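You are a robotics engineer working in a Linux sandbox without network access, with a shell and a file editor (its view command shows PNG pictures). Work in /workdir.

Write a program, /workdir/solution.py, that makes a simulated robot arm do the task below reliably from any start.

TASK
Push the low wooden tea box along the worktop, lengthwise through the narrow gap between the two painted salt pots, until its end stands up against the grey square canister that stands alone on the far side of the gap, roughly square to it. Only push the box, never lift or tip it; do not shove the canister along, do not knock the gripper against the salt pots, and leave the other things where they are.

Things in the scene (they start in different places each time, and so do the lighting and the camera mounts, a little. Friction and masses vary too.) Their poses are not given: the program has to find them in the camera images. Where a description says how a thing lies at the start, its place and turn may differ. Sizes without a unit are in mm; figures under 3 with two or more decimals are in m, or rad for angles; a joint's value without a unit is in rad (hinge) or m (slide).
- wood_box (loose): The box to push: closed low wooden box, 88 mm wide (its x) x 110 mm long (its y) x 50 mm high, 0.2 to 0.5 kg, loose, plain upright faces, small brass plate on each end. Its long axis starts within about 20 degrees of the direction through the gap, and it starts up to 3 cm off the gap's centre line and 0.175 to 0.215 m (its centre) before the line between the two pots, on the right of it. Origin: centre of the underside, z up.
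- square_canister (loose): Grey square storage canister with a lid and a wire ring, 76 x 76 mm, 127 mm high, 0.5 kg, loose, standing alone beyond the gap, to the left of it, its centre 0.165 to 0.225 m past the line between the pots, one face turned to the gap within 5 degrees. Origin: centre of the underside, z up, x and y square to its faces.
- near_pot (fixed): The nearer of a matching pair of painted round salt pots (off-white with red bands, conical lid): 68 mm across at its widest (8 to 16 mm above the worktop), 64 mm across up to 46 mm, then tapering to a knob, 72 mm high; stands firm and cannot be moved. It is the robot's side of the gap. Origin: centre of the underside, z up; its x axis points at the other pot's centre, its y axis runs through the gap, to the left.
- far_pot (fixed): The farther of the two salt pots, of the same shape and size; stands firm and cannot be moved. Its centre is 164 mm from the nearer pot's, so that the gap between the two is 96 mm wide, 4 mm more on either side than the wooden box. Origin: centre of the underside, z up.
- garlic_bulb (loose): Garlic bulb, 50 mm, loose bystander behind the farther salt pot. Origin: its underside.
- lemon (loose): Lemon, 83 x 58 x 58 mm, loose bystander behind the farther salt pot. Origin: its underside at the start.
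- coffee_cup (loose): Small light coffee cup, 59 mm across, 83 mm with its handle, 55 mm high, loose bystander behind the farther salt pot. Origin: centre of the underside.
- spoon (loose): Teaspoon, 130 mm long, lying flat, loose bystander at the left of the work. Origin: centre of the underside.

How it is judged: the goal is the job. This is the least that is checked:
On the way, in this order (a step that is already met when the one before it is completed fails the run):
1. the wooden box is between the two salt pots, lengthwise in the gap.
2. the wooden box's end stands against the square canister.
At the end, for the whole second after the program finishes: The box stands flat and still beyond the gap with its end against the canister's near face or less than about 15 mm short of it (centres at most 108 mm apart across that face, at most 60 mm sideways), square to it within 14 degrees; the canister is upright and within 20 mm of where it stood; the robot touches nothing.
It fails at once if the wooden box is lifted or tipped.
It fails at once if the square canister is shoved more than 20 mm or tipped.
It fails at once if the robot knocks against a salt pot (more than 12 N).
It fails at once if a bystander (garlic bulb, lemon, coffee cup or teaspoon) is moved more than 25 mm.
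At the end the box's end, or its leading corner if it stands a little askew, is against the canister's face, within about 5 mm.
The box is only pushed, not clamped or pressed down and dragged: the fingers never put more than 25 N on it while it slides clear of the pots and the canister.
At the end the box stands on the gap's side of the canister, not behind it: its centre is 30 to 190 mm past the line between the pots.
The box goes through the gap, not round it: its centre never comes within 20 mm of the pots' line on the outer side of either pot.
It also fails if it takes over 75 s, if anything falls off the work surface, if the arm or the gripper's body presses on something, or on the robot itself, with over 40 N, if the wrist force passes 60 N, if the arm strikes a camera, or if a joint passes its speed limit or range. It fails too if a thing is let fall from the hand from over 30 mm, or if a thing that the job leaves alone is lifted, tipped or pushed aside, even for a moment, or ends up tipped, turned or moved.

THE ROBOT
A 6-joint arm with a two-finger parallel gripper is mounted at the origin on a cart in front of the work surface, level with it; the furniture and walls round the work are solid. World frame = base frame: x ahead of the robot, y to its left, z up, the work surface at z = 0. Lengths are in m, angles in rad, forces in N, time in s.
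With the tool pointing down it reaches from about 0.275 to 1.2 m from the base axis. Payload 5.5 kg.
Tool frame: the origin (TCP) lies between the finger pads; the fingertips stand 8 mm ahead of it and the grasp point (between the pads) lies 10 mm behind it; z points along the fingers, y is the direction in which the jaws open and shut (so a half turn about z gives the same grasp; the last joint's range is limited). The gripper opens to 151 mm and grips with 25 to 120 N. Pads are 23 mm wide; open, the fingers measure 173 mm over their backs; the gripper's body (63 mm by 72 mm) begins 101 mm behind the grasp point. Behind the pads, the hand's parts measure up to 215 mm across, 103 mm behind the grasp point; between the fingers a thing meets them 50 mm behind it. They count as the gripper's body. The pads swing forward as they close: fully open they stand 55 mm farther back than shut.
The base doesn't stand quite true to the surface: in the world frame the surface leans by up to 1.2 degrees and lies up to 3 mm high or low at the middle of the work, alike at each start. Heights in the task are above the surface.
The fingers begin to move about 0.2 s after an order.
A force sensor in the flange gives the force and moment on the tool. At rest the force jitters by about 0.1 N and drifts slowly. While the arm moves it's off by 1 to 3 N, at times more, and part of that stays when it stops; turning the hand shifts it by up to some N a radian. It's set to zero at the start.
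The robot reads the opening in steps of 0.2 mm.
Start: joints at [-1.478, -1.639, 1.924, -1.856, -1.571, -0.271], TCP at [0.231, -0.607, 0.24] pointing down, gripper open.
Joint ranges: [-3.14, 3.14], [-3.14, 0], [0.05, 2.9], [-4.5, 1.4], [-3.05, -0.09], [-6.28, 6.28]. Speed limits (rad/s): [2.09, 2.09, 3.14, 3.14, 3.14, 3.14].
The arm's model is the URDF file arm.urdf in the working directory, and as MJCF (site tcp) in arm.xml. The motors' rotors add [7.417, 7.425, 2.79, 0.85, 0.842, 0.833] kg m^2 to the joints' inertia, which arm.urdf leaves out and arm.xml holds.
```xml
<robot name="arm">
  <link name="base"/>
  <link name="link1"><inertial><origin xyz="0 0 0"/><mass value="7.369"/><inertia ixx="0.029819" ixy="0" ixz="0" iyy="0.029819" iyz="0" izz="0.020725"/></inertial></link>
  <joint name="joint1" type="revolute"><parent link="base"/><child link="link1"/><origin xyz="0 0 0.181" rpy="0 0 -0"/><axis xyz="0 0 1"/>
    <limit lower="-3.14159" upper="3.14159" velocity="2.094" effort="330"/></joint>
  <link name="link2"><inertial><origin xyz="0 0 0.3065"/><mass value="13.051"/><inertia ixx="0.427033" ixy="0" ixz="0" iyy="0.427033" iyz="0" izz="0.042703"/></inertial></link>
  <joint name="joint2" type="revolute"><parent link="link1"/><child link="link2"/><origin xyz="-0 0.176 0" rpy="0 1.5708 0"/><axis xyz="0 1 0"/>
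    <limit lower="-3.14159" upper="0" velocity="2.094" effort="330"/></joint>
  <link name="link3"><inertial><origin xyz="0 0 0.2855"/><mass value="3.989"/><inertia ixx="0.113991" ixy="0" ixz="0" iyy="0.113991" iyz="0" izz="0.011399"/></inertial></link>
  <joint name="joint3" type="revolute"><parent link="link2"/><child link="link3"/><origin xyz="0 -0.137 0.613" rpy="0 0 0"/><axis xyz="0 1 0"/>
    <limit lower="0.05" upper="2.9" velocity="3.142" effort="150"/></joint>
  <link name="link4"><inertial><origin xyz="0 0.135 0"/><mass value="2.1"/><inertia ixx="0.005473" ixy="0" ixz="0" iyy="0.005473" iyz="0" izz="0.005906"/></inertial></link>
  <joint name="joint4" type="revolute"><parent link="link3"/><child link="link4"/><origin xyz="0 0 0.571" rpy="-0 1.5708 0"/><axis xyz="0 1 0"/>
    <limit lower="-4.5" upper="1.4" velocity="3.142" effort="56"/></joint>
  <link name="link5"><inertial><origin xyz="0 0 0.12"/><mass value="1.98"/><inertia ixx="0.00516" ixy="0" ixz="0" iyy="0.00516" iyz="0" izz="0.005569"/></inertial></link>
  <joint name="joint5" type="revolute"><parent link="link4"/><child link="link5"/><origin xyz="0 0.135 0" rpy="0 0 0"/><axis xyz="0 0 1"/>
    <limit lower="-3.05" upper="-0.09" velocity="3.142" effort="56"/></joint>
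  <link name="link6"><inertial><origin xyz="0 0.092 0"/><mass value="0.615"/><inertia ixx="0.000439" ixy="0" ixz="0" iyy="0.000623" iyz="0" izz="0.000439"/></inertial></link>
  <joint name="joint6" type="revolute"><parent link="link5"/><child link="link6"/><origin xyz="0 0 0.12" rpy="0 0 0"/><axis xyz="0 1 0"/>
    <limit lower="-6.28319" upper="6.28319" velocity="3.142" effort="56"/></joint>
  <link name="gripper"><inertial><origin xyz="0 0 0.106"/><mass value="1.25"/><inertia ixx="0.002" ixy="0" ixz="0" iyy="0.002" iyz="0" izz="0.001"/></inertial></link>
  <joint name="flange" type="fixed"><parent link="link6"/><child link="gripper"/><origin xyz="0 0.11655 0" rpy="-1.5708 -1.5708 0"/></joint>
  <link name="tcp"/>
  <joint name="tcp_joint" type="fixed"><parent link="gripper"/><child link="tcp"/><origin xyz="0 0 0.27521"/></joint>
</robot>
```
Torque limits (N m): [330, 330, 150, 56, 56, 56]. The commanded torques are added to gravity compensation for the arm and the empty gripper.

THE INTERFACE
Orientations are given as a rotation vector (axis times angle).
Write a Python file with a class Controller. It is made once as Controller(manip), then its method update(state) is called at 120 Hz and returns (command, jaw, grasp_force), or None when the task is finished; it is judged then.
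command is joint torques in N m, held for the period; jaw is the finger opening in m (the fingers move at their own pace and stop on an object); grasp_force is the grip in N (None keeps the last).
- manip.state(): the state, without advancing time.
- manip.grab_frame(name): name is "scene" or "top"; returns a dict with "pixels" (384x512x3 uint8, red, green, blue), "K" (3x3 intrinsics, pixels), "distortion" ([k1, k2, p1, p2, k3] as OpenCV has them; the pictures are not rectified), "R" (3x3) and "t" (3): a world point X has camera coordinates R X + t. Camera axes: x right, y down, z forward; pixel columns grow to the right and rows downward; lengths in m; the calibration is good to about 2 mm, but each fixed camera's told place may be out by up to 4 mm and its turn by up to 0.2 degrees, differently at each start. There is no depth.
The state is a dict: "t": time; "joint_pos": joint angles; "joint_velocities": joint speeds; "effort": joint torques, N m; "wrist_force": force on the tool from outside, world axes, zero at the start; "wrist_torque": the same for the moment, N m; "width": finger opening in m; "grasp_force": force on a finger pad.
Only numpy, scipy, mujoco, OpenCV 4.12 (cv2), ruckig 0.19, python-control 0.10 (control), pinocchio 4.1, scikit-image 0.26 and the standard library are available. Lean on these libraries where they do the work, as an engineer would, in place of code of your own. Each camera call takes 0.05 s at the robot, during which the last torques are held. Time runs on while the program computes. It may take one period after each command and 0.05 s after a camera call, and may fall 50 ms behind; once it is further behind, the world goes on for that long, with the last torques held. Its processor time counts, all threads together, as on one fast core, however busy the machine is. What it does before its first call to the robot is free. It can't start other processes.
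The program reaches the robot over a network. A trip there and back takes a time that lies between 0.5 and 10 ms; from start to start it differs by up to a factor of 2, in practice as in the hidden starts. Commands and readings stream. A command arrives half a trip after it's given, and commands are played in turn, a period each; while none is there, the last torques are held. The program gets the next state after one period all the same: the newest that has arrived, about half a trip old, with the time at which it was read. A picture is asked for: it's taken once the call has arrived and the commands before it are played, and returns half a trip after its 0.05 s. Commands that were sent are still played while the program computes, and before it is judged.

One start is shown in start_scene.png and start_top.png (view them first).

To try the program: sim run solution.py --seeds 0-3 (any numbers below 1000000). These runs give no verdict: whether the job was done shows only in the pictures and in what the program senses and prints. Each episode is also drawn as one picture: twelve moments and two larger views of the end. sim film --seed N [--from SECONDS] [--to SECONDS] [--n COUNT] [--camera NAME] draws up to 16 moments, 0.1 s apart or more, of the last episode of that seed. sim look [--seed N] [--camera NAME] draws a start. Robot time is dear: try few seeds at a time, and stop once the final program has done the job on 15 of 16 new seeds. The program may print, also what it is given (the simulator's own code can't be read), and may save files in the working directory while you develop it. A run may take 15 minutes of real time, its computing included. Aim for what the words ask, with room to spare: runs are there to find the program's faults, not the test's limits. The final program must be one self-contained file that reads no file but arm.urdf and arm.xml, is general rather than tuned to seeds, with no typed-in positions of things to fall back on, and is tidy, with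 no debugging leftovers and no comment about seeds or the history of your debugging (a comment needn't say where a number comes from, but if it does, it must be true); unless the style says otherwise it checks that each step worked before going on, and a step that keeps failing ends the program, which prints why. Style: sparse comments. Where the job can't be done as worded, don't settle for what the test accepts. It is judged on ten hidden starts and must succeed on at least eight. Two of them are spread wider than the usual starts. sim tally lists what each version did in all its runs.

```bash
cd /workdir; ls -la; cat arm.xml; sim --help; nproc
```

View /workdir/start_scene.png

View /workdir/start_top.png

```text
total 532
drwxr-xr-x  3 agent agent   4096 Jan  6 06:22 .
drwxr-xr-x 23 root  root    4096 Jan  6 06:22 ..
-rw-r--r--  1 agent agent   2863 Jan  1  1970 arm.urdf
-rw-r--r--  1 agent agent   1917 Jan  1  1970 arm.xml
drwxr-xr-x  2 agent agent   4096 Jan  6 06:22 pics
-rw-r--r--  1 agent agent 277414 Jan  1  1970 start_scene.png
-rw-r--r--  1 agent agent 243525 Jan  1  1970 start_top.png
<mujoco model="arm">
  <compiler angle="radian" eulerseq="XYZ"/>
  <worldbody>
    <body name="link1" pos="0 0 0.181" euler="0 0 -0">
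      <joint name="joint1" axis="0 0 1" range="-3.14159 3.14159" armature="7.42"/>
      <inertial pos="0 0 0" mass="7.369" fullinertia="0.029819 0.029819 0.020725 0 0 0"/>
      <body name="link2" pos="-0 0.176 0" euler="0 1.5708 0">
        <joint name="joint2" axis="0 1 0" range="-3.14159 0" armature="7.43"/>
        <inertial pos="0 0 0.3065" mass="13.051" fullinertia="0.427033 0.427033 0.042703 0 0 0"/>
        <body name="link3" pos="0 -0.137 0.613" euler="0 0 0">
          <joint name="joint3" axis="0 1 0" range="0.05 2.9" armature="2.79"/>
          <inertial pos="0 0 0.2855" mass="3.989" fullinertia="0.113991 0.113991 0.011399 0 0 0"/>
          <body name="link4" pos="0 0 0.571" euler="-0 1.5708 0">
            <joint name="joint4" axis="0 1 0" range="-4.5 1.4" armature="0.85"/>
            <inertial pos="0 0.135 0" mass="2.1" fullinertia="0.005473 0.005473 0.005906 0 0 0"/>
            <body name="link5" pos="0 0.135 0" euler="0 0 0">
              <joint name="joint5" axis="0 0 1" range="-3.05 -0.09" armature="0.842"/>
              <inertial pos="0 0 0.12" mass="1.98" fullinertia="0.00516 0.00516 0.005569 0 0 0"/>
              <body name="link6" pos="0 0 0.12" euler="0 0 0">
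                <joint name="joint6" axis="0 1 0" range="-6.28319 6.28319" armature="0.833"/>
                <inertial pos="0 0.092 0" mass="0.615" fullinertia="0.000439 0.000623 0.000439 0 0 0"/>
                <body name="gripper" pos="0 0.11655 0" euler="-1.5708 -1.5708 0">
                  <inertial pos="0 0 0.106" mass="1.25" diaginertia="0.002 0.002 0.001"/>
                  <site name="tcp" pos="0 0 0.27521"/>
                </body>
              </body>
            </body>
          </body>
        </body>
      </body>
    </body>
  </worldbody>
</mujoco>usage: sim [-h] {run,look,film,tally} ...

positional arguments:
  {run,look,film,tally}

options:
  -h, --help            show this help message and exit
4
```

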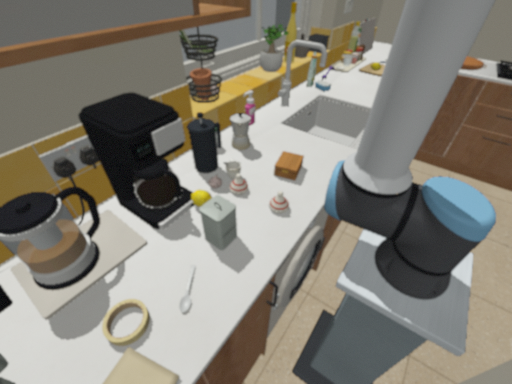

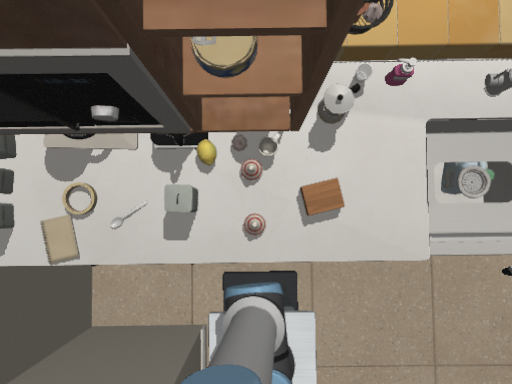

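```bash
cd /workdir; sim run --help; sim look --help; sim film --help; sim tally; for s in 1 2 3; do sim look --seed $s; done; ls pics
```

```text
usage: sim run [-h] [--seeds SEEDS] [--film] program

positional arguments:
  program

options:
  -h, --help     show this help message and exit
  --seeds SEEDS
  --film
usage: sim look [-h] [--seed SEED] [--camera CAMERA]

options:
  -h, --help       show this help message and exit
  --seed SEED
  --camera CAMERA
usage: sim film [-h] [--seed SEED] [--from START] [--to STOP] [--n N]
                [--camera CAMERA]

options:
  -h, --help       show this help message and exit
  --seed SEED
  --from START
  --to STOP
  --n N
  --camera CAMERA
no runs yet
picture: /workdir/pics/look_1.png
picture: /workdir/pics/look_2.png
picture: /workdir/pics/look_3.png
look_1.png
look_2.png
look_3.png
```

View /workdir/pics/look_1.png

View /workdir/pics/look_2.png

View /workdir/pics/look_3.png

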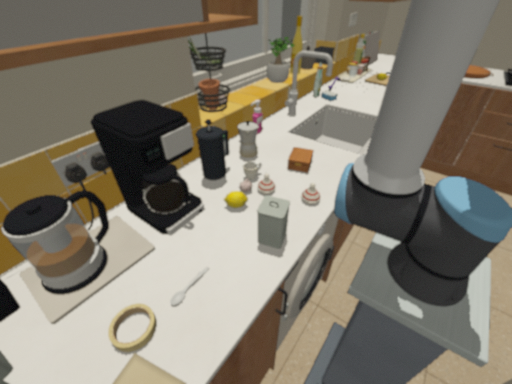

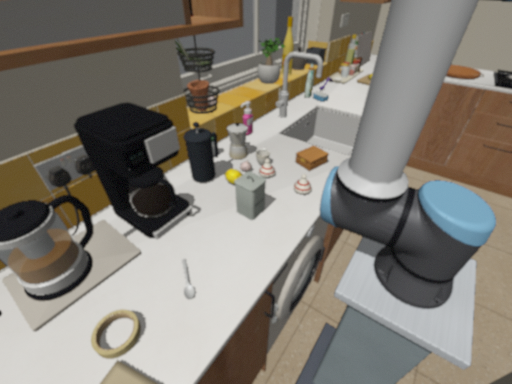

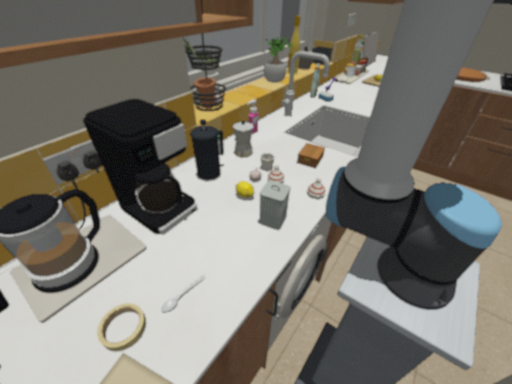

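```bash
cd /workdir; mkdir -p data; cat > grab.py <<'E'
import numpy as np, pickle, time, os
class Controller:
    def __init__(s, m):
        s.m=m; s.n=0
    def update(s, st):
        d={'st':st}
        for c in ('top','scene'):
            d[c]=[s.m.grab_frame(c) for _ in range(3)]
        d['st2']=s.m.state()
        pickle.dump(d,open('data/g_%d.pkl'%time.time_ns(),'wb'))
        print(st); 
        for c in ('top','scene'):
            f=d[c][0]; print(c,f['K'].round(1).tolist() if hasattr(f['K'],'round') else f['K'],f['distortion'],-np.array(f['R']).T@np.array(f['t']),np.array(f['R'])[2])
        return None
E
sim run grab.py --seeds 0-7; ls data pics
```

```text
seed 0: ran (1.62 s)
  peaks (forces smoothed over 0.04 s; joint_speed as a share of its limit): {'wrist_N': 0.49, 'joint_speed': 0.0}
  printed:
    {'t': 0.0, 'joint_pos': array([-1.47800535, -1.63833422,  1.92516161, -1.85599   , -1.57080135,
           -0.27100851]), 'joint_velocities': array([ 0.0016307 , -0.00094418, -0.00329116, -0.00136451, -0.00271209,
           -0.00010625]), 'effort': array([ 2.55736902e-01, -4.03668579e+01, -4.71913048e+01, -4.53783480e+00,
            1.94147279e-02,  4.96472767e-03]), 'wrist_force': array([0., 0., 0.]), 'wrist_torque': array([-2.90738064e-05, -4.09077744e-04,  2.47455382e-04]), 'grasp_force': 0.0, 'width': 0.150829}
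    top [[448.9, 0.0, 256.9], [0.0, 448.9, 194.9], [0.0, 0.0, 1.0]] [0.01792164 0.         0.         0.         0.        ] [0.46426786 0.02116202 1.3511245 ] [ 4.97823710e-02 -8.71943232e-04 -9.98759708e-01]
    scene [[258.9, 0.0, 256.8], [0.0, 258.9, 192.4], [0.0, 0.0, 1.0]] [-0.02017513  0.          0.          0.          0.        ] [0.11945798 0.56432279 0.59653346] [ 0.42733314 -0.64703637 -0.63145096]
seed 1: ran (1.62 s)
  peaks (forces smoothed over 0.04 s; joint_speed as a share of its limit): {'wrist_N': 0.49, 'joint_speed': 0.0}
  printed:
    {'t': 0.0, 'joint_pos': array([-1.47800144, -1.63833063,  1.92515615, -1.85599389, -1.57080025,
           -0.27099816]), 'joint_velocities': array([-0.00061162,  0.00063651, -0.00281291, -0.00014992,  0.0035276 ,
            0.00272305]), 'effort': array([ 2.58432566e-01, -4.03831585e+01, -4.71851523e+01, -4.53598873e+00,
            3.31512312e-02,  1.15683670e-02]), 'wrist_force': array([0., 0., 0.]), 'wrist_torque': array([0.00474144, 0.00316078, 0.00178663]), 'grasp_force': 0.0, 'width': 0.150829}
    top [[448.9, 0.0, 256.9], [0.0, 448.9, 194.9], [0.0, 0.0, 1.0]] [0.01792164 0.         0.         0.         0.        ] [0.46649692 0.00971801 1.34820667] [ 0.02502166 -0.00730973 -0.99966018]
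    scene [[258.9, 0.0, 256.8], [0.0, 258.9, 192.4], [0.0, 0.0, 1.0]] [-0.02017513  0.          0.          0.          0.        ] [0.13479619 0.58212102 0.60101826] [ 0.45210926 -0.62636354 -0.63503224]
seed 2: ran (1.62 s)
  peaks (forces smoothed over 0.04 s; joint_speed as a share of its limit): {'wrist_N': 0.49, 'joint_speed': 0.0}
  printed:
    {'t': 0.0, 'joint_pos': array([-1.47799617, -1.6383305 ,  1.92515867, -1.85599036, -1.5708045 ,
           -0.27099502]), 'joint_velocities': array([-0.00101598, -0.001388  ,  0.00201806,  0.00115496,  0.00195641,
           -0.00249054]), 'effort': array([ 2.55781559e-01, -4.03941160e+01, -4.71917906e+01, -4.53808261e+00,
            2.05426791e-02, -8.96192763e-03]), 'wrist_force': array([0., 0., 0.]), 'wrist_torque': array([-7.27865398e-05,  6.88828176e-04,  5.19440817e-04]), 'grasp_force': 0.0, 'width': 0.150829}
    top [[448.9, 0.0, 256.9], [0.0, 448.9, 194.9], [0.0, 0.0, 1.0]] [0.01792164 0.         0.         0.         0.        ] [0.45120586 0.00313567 1.37494735] [ 0.04643939  0.00292814 -0.99891682]
    scene [[258.9, 0.0, 256.8], [0.0, 258.9, 192.4], [0.0, 0.0, 1.0]] [-0.02017513  0.          0.          0.          0.        ] [0.11550943 0.56240572 0.60713597] [ 0.43863952 -0.63353883 -0.63735698]
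seed 3: ran (1.62 s)
  peaks (forces smoothed over 0.04 s; joint_speed as a share of its limit): {'wrist_N': 0.49, 'joint_speed': 0.0}
  printed:
    {'t': 0.0, 'joint_pos': array([-1.47799996, -1.6383312 ,  1.92515476, -1.85599081, -1.57079498,
           -0.27100022]), 'joint_velocities': array([-0.00154999,  0.00168503,  0.00031091,  0.00180043, -0.00064894,
           -0.00172907]), 'effort': array([ 2.45377393e-01, -4.04125257e+01, -4.71945911e+01, -4.52413648e+00,
            2.64086403e-02, -1.79024913e-03]), 'wrist_force': array([0., 0., 0.]), 'wrist_torque': array([-0.00373268,  0.00058464,  0.00284551]), 'grasp_force': 0.0, 'width': 0.150829}
    top [[448.9, 0.0, 256.9], [0.0, 448.9, 194.9], [0.0, 0.0, 1.0]] [0.01792164 0.         0.         0.         0.        ] [0.46665526 0.00258756 1.37017559] [ 0.03296594  0.00415624 -0.99944783]
    scene [[258.9, 0.0, 256.8], [0.0, 258.9, 192.4], [0.0, 0.0, 1.0]] [-0.02017513  0.          0.          0.          0.        ] [0.12444081 0.57362798 0.61119759] [ 0.44213811 -0.63126601 -0.63719473]
seed 4: ran (1.62 s)
  peaks (forces smoothed over 0.04 s; joint_speed as a share of its limit): {'wrist_N': 0.49, 'joint_speed': 0.0}
  printed:
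    {'t': 0.0, 'joint_pos': array([-1.47800051, -1.63833047,  1.92515756, -1.85598767, -1.57079943,
           -0.27100049]), 'joint_velocities': array([-0.00034517,  0.00083275, -0.00096626, -0.00146236, -0.00150498,
            0.00066507]), 'effort': array([ 2.53613673e-01, -4.04037610e+01, -4.71946467e+01, -4.53315303e+00,
            9.42565879e-03, -6.81001425e-03]), 'wrist_force': array([0., 0., 0.]), 'wrist_torque': array([ 0.00066215, -0.00123844,  0.00579527]), 'grasp_force': 0.0, 'width': 0.150829}
    top [[448.9, 0.0, 256.9], [0.0, 448.9, 194.9], [0.0, 0.0, 1.0]] [0.01792164 0.         0.         0.         0.        ] [0.46825877 0.00821646 1.34566511] [ 0.051874   -0.00818744 -0.99862007]
    scene [[258.9, 0.0, 256.8], [0.0, 258.9, 192.4], [0.0, 0.0, 1.0]] [-0.02017513  0.          0.          0.          0.        ] [0.13121209 0.58503864 0.62091135] [ 0.43189381 -0.63338504 -0.642099  ]
seed 5: ran (1.62 s)
  peaks (forces smoothed over 0.04 s; joint_speed as a share of its limit): {'wrist_N': 0.49, 'joint_speed': 0.0}
  printed:
    {'t': 0.0, 'joint_pos': array([-1.47799967, -1.63833462,  1.92515654, -1.85599677, -1.57079869,
           -0.27100541]), 'joint_velocities': array([ 0.00089033,  0.00348706, -0.0016248 , -0.00290909,  0.000991  ,
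           -0.00015723]), 'effort': array([ 2.54843258e-01, -4.04265440e+01, -4.72070976e+01, -4.52742357e+00,
            6.08929591e-03,  5.77971122e-03]), 'wrist_force': array([0., 0., 0.]), 'wrist_torque': array([-0.00557732, -0.0019616 , -0.00047582]), 'grasp_force': 0.0, 'width': 0.150829}
    top [[448.9, 0.0, 256.9], [0.0, 448.9, 194.9], [0.0, 0.0, 1.0]] [0.01792164 0.         0.         0.         0.        ] [0.44226003 0.00874762 1.37527211] [ 0.0575714  -0.00321394 -0.99833622]
    scene [[258.9, 0.0, 256.8], [0.0, 258.9, 192.4], [0.0, 0.0, 1.0]] [-0.02017513  0.          0.          0.          0.        ] [0.12542121 0.5907172  0.59860412] [ 0.46749945 -0.64327212 -0.60633756]
seed 6: ran (1.62 s)
  peaks (forces smoothed over 0.04 s; joint_speed as a share of its limit): {'wrist_N': 0.49, 'joint_speed': 0.0}
  printed:
    {'t': 0.0, 'joint_pos': array([-1.4780057 , -1.63833526,  1.9251564 , -1.85599248, -1.5708058 ,
           -0.2709957 ]), 'joint_velocities': array([-0.00174371,  0.00286056,  0.00019493, -0.00171839, -0.00104719,
            0.00090698]), 'effort': array([ 2.49748234e-01, -4.04050730e+01, -4.71926130e+01, -4.52150381e+00,
            3.24394130e-02,  5.55095569e-03]), 'wrist_force': array([0., 0., 0.]), 'wrist_torque': array([ 0.00068984, -0.00373243,  0.00257365]), 'grasp_force': 0.0, 'width': 0.150829}
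    top [[448.9, 0.0, 256.9], [0.0, 448.9, 194.9], [0.0, 0.0, 1.0]] [0.01792164 0.         0.         0.         0.        ] [ 0.45092041 -0.01047498  1.3746676 ] [ 0.04411816  0.00607407 -0.99900785]
    scene [[258.9, 0.0, 256.8], [0.0, 258.9, 192.4], [0.0, 0.0, 1.0]] [-0.02017513  0.          0.          0.          0.        ] [0.13689591 0.59049746 0.62205723] [ 0.43658435 -0.64182971 -0.63043535]
seed 7: ran (1.61 s)
  peaks (forces smoothed over 0.04 s; joint_speed as a share of its limit): {'wrist_N': 0.49, 'joint_speed': 0.0}
  printed:
    {'t': 0.0, 'joint_pos': array([-1.47800427, -1.63833033,  1.92515557, -1.85599828, -1.5707994 ,
           -0.27100414]), 'joint_velocities': array([-0.00128381,  0.00018739,  0.00012737,  0.00027705,  0.00268035,
           -0.00198059]), 'effort': array([ 2.53290893e-01, -4.03910578e+01, -4.72026886e+01, -4.50964885e+00,
            1.10177049e-02, -1.72949740e-02]), 'wrist_force': array([0., 0., 0.]), 'wrist_torque': array([ 0.00439839, -0.00153309, -0.00406105]), 'grasp_force': 0.0, 'width': 0.150829}
    top [[448.9, 0.0, 256.9], [0.0, 448.9, 194.9], [0.0, 0.0, 1.0]] [0.01792164 0.         0.         0.         0.        ] [0.4682926  0.01970265 1.34440244] [ 0.02945638 -0.02681924 -0.99920621]
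    scene [[258.9, 0.0, 256.8], [0.0, 258.9, 192.4], [0.0, 0.0, 1.0]] [-0.02017513  0.          0.          0.          0.        ] [0.1060504  0.56934084 0.5948435 ] [ 0.47052309 -0.64653212 -0.60050332]
8 run
data:
g_1799216604989230708.pkl
g_1799216605497324685.pkl
g_1799216605507261454.pkl
g_1799216609576611581.pkl
g_1799216621356033477.pkl
g_1799216621927935830.pkl
g_1799216622648548124.pkl
g_1799216627005548294.pkl

pics:
look_1.png
look_2.png
look_3.png
```

```bash
cd /workdir; cat > view.py <<'E'
import pickle,glob,cv2,numpy as np
D=[pickle.load(open(f,'rb')) for f in sorted(glob.glob('data/g_*'))]
T=[];S=[]
for d in D:
    im=np.mean([f['pixels'] for f in d['top']],0)
    print(np.std([f['pixels'].astype(float) for f in d['top']],0,ddof=1).mean(), d['st2']['t'],d['st2']['joint_pos']-d['st']['joint_pos'])
    T.append(cv2.resize(im[110:280,130:390].astype('uint8'),None,fx=3,fy=3,interpolation=cv2.INTER_CUBIC))
    im=np.mean([f['pixels'] for f in d['scene']],0)
    S.append(cv2.resize(im[130:260,180:350].astype('uint8'),None,fx=4,fy=4,interpolation=cv2.INTER_CUBIC))
g=lambda L:np.vstack([np.hstack(L[i:i+2]) for i in range(0,8,2)])[...,::-1]
cv2.imwrite('pics/T.png',g(T));cv2.imwrite('pics/S.png',g(S))
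E
python3 view.py
```

View /workdir/pics/T.png

View /workdir/pics/S.png

```text
0.7303497059684457 0.3167 [-1.76893844e-07  7.14746828e-06 -8.83290205e-06 -8.74384324e-06
  2.08811029e-05  2.92733970e-06]
0.7298883037022238 0.3167 [-9.90830037e-06  6.67862051e-06 -7.68724460e-06 -1.17766525e-05
  8.27634454e-06 -2.53060961e-06]
0.7505774542919919 0.3167 [-6.67533054e-06  1.19626210e-05 -9.18212606e-06 -9.42596828e-06
  2.12828933e-05 -2.63790072e-06]
0.7181285283209518 0.3167 [ 8.69271865e-06  1.67537471e-05 -1.63227898e-05 -1.16764401e-05
  2.41125633e-05  8.83308240e-06]
0.7378481509065028 0.3167 [-5.15854175e-06  9.51106688e-06 -1.02275224e-05 -1.63122812e-05
  1.86569323e-05 -3.85938374e-06]
0.7638247503407585 0.3167 [ 7.61257815e-07  1.93841905e-05 -1.19406858e-05 -1.59813070e-05
  2.58170304e-05 -1.56517505e-07]
0.7651649590020502 0.3167 [ 2.07918092e-06  1.45470930e-05 -9.99707560e-06 -5.49256147e-06
  1.48709247e-05  7.53859777e-06]
0.7877582708842765 0.3083 [-9.06743394e-07  1.38312736e-05 -9.77036702e-06  2.67023882e-06
  1.44577878e-05  7.39999187e-06]
```

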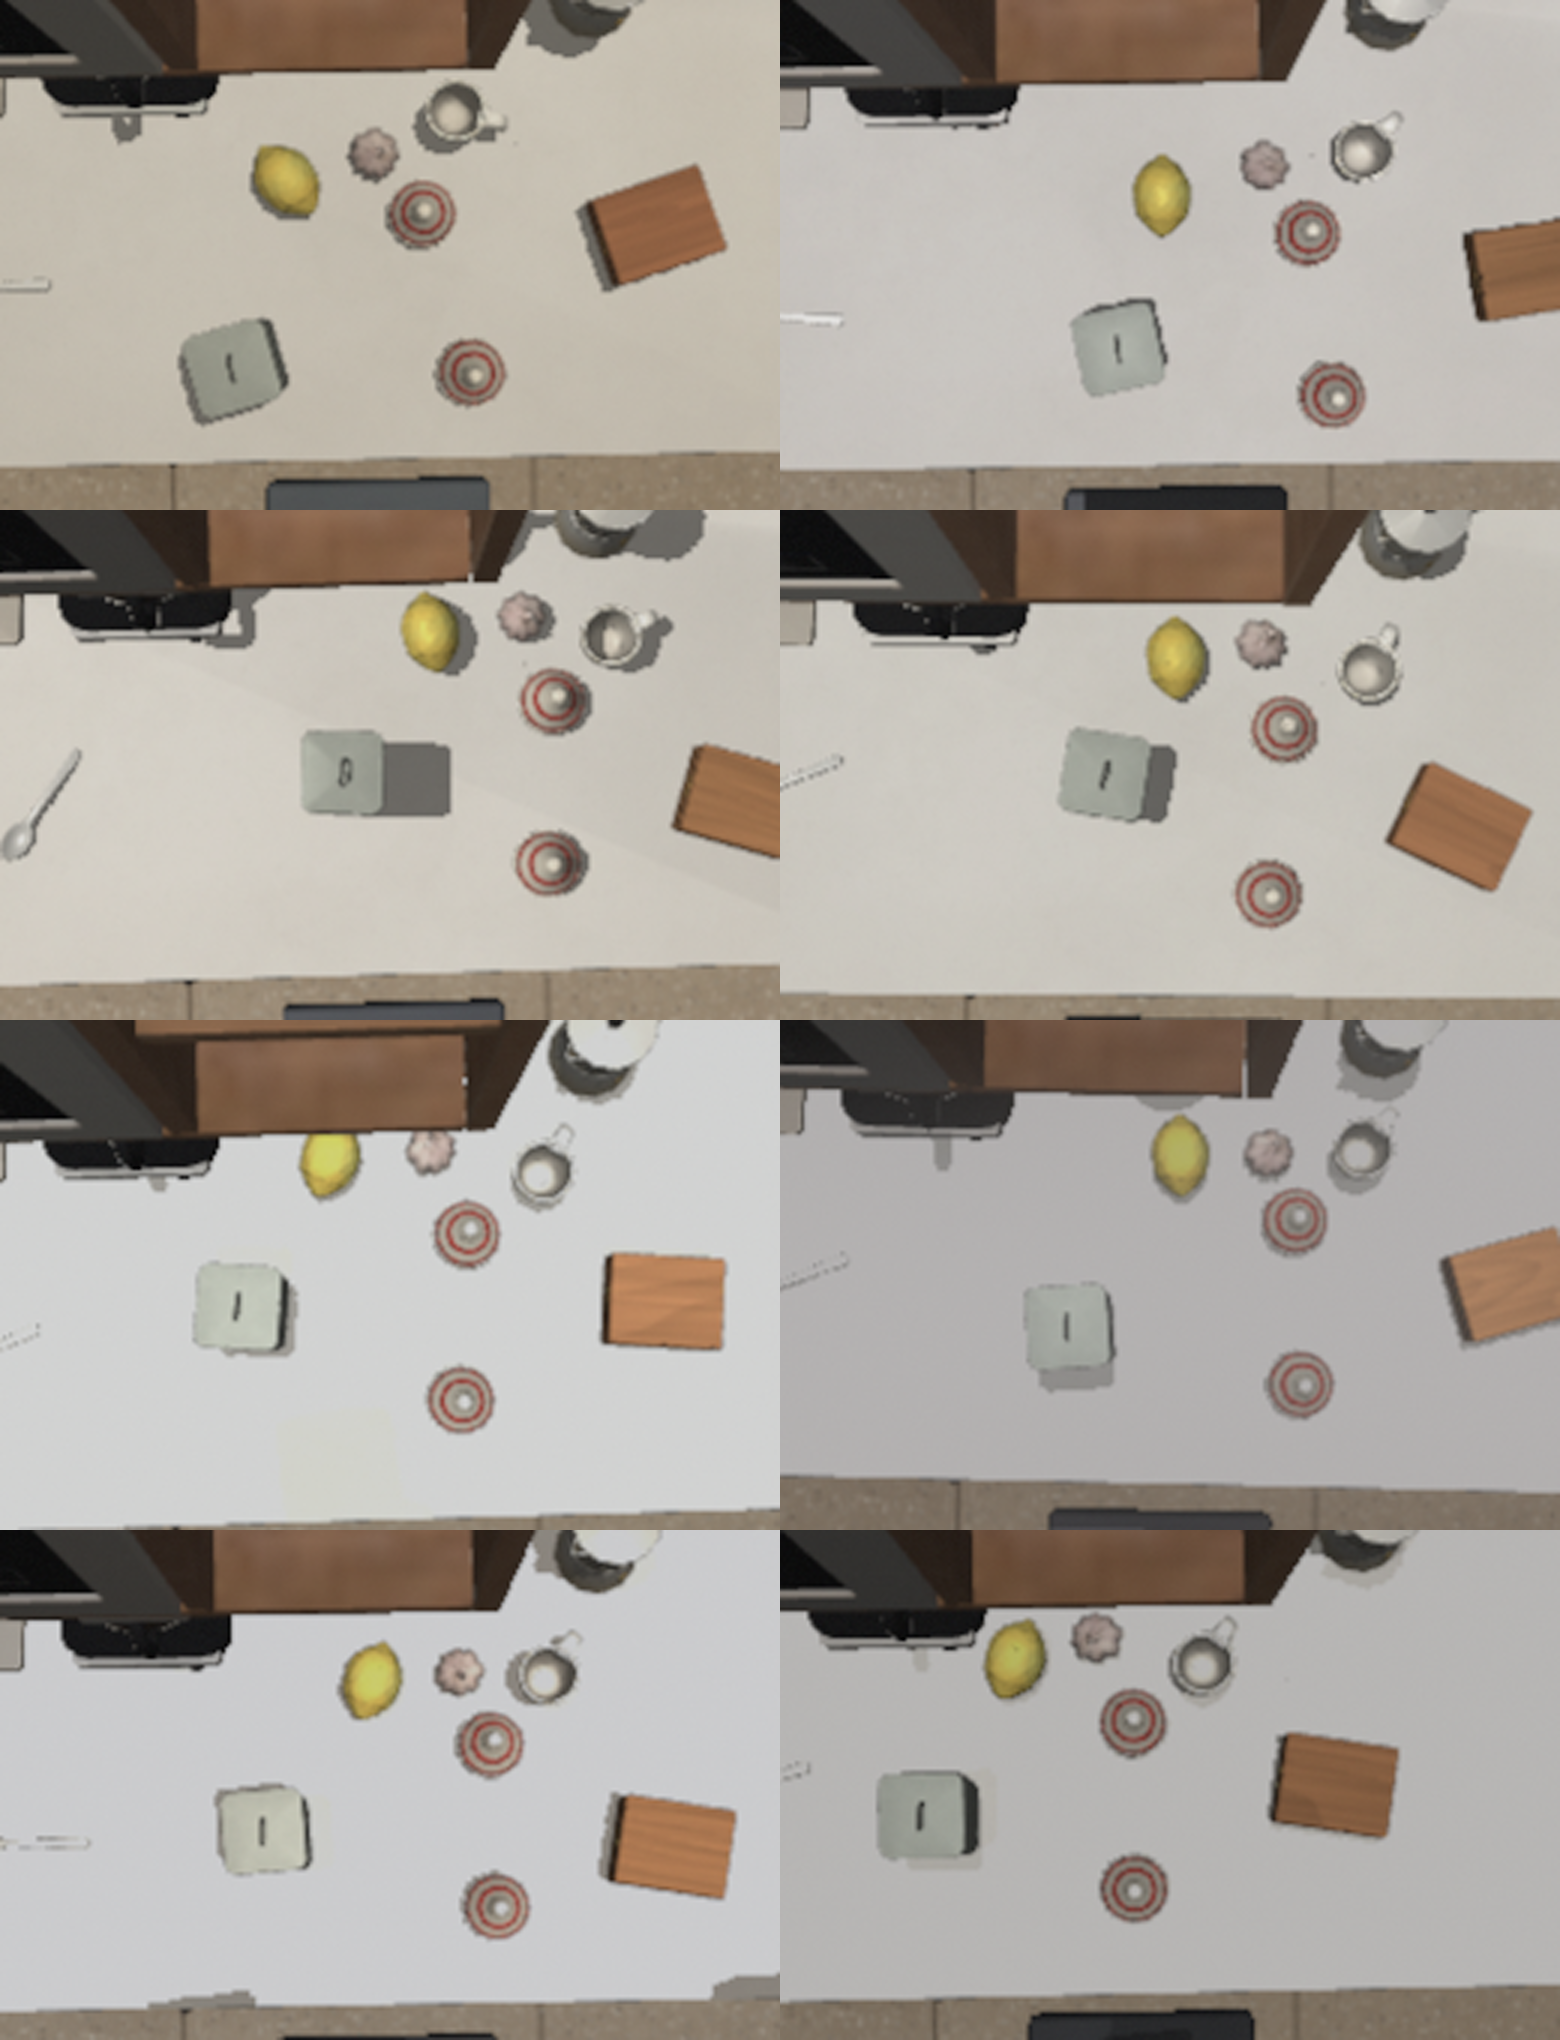

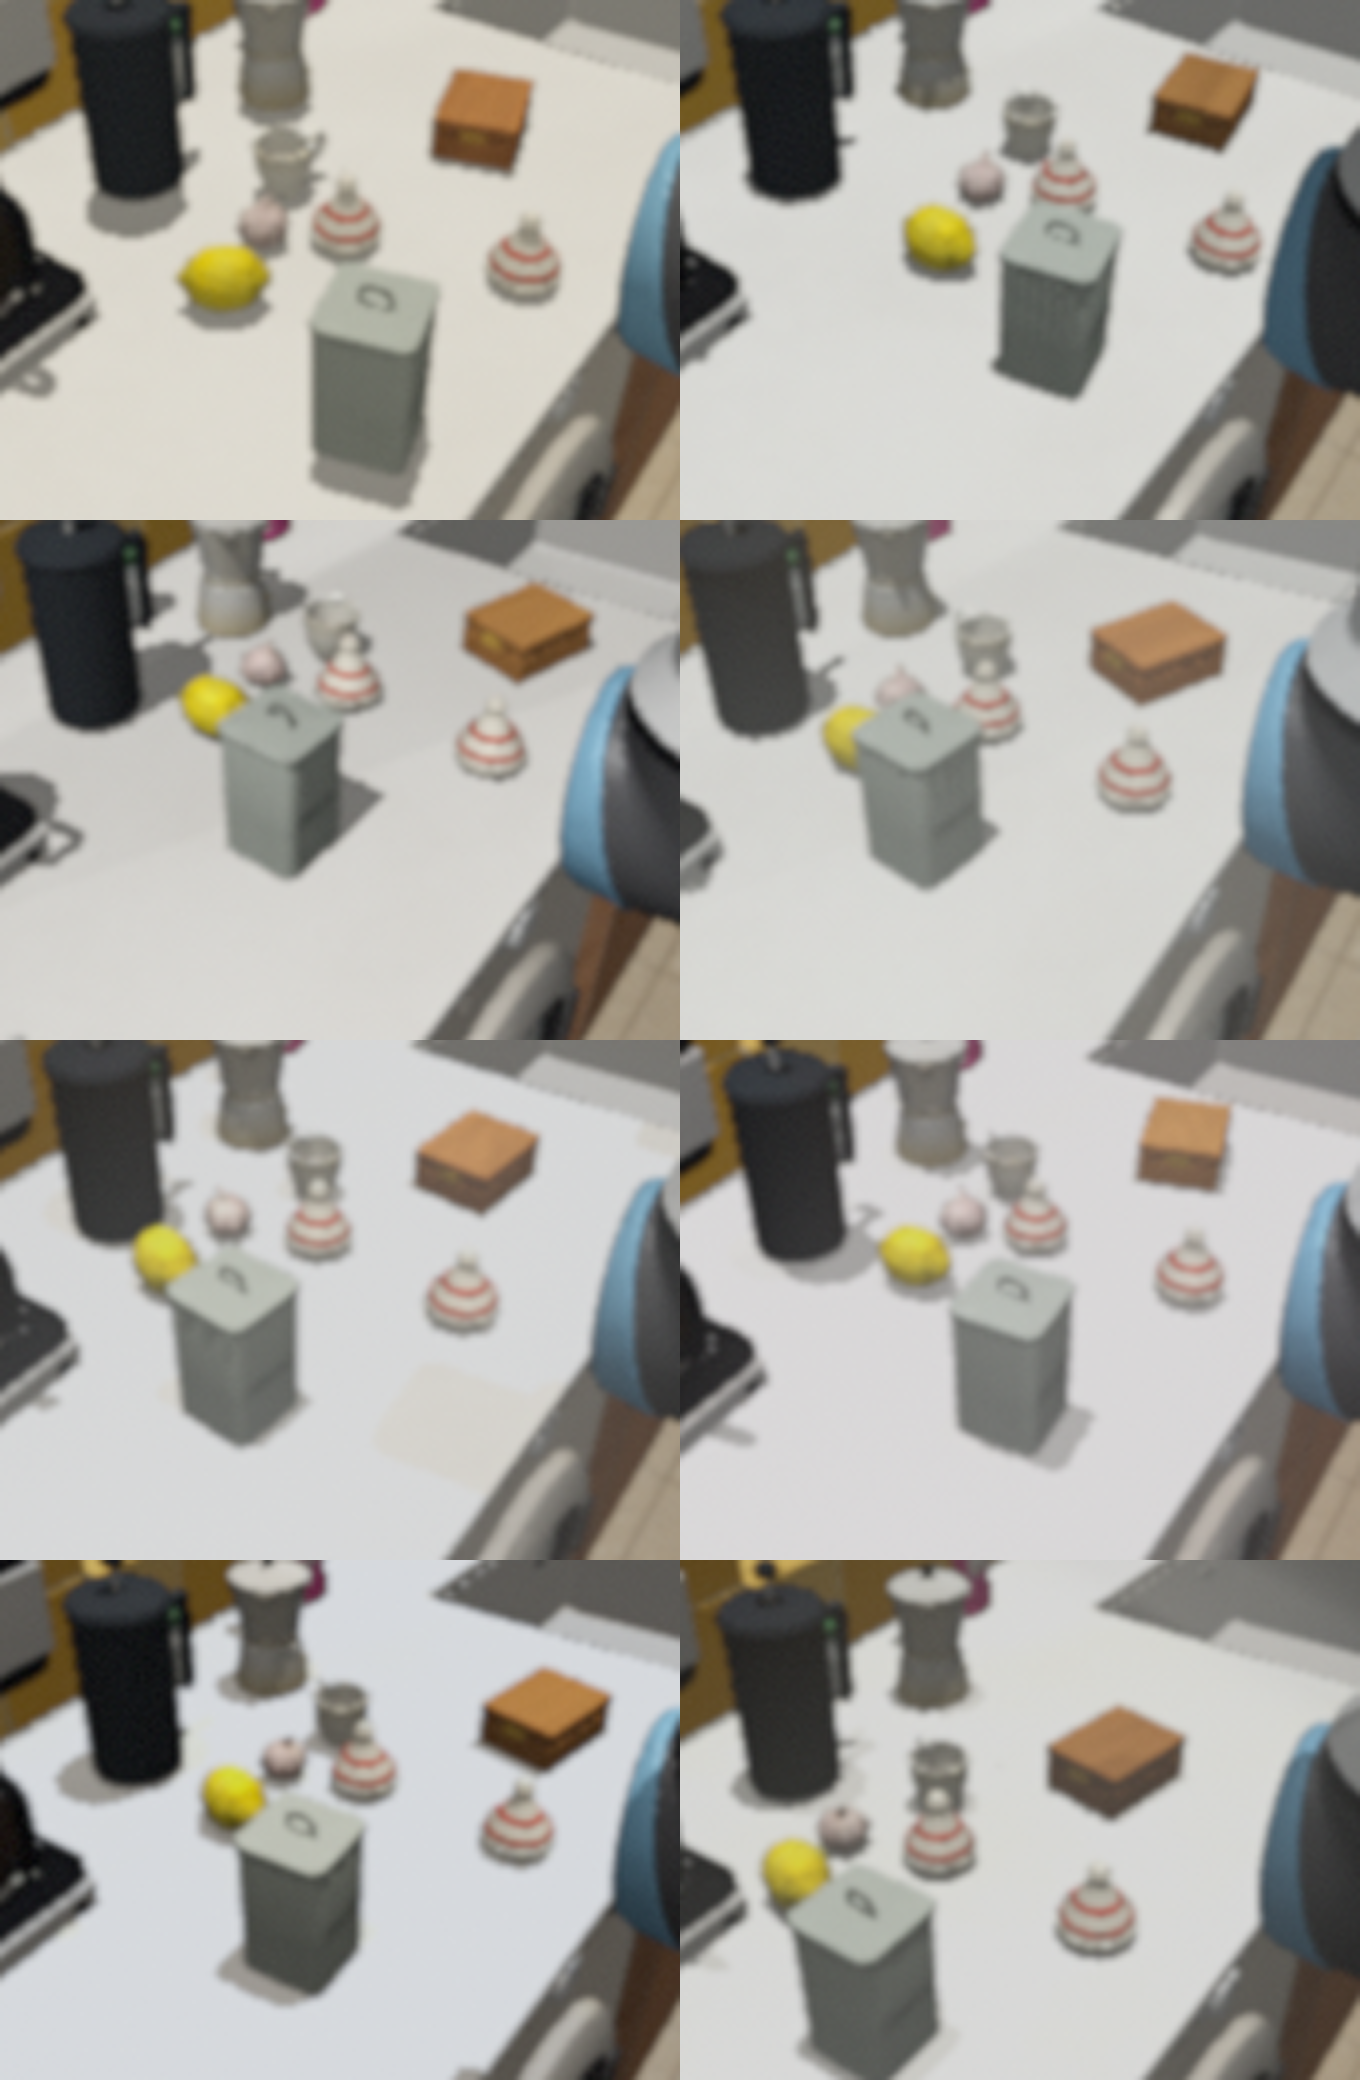

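```bash
cd /workdir; cat > view2.py <<'E'
import pickle,glob,cv2,numpy as np
D=[pickle.load(open(f,'rb')) for f in sorted(glob.glob('data/g_*'))]
rows=[]
for d in D:
    im=np.mean([f['pixels'] for f in d['top']],0)[130:260,150:400]
    w=np.median(im.reshape(-1,3),0); n=im/w
    print(w)
    a=(n[...,0]-n[...,2]); b=n[...,0]-n[...,1]; g=n[...,1]-(n[...,0]+n[...,2])/2
    ch=[a*400+30,(b-(n[...,1]-n[...,2]))*600+100,-b*2500+100]
    rows.append(np.hstack([cv2.resize(np.clip(c,0,255).astype('uint8'),None,fx=2,fy=2,interpolation=cv2.INTER_NEAREST) for c in ch]))
cv2.imwrite('pics/C.png',np.vstack(rows))
d=D[0]
cv2.imwrite('pics/F.png',np.vstack([cv2.resize(d[c][0]['pixels'][...,::-1],None,fx=2.5,fy=2.5,interpolation=cv2.INTER_CUBIC) for c in('top','scene')]))
E
python3 view2.py
```

View /workdir/pics/C.png

View /workdir/pics/F.png

```text
[195.66666667 188.66666667 175.33333333]
[198.         194.         189.33333333]
[203.33333333 198.33333333 188.66666667]
[200.33333333 196.66666667 189.        ]
[209.33333333 210.         209.66666667]
[179.         176.66666667 176.33333333]
[203.         203.33333333 205.33333333]
[183.         181.66666667 180.        ]
```

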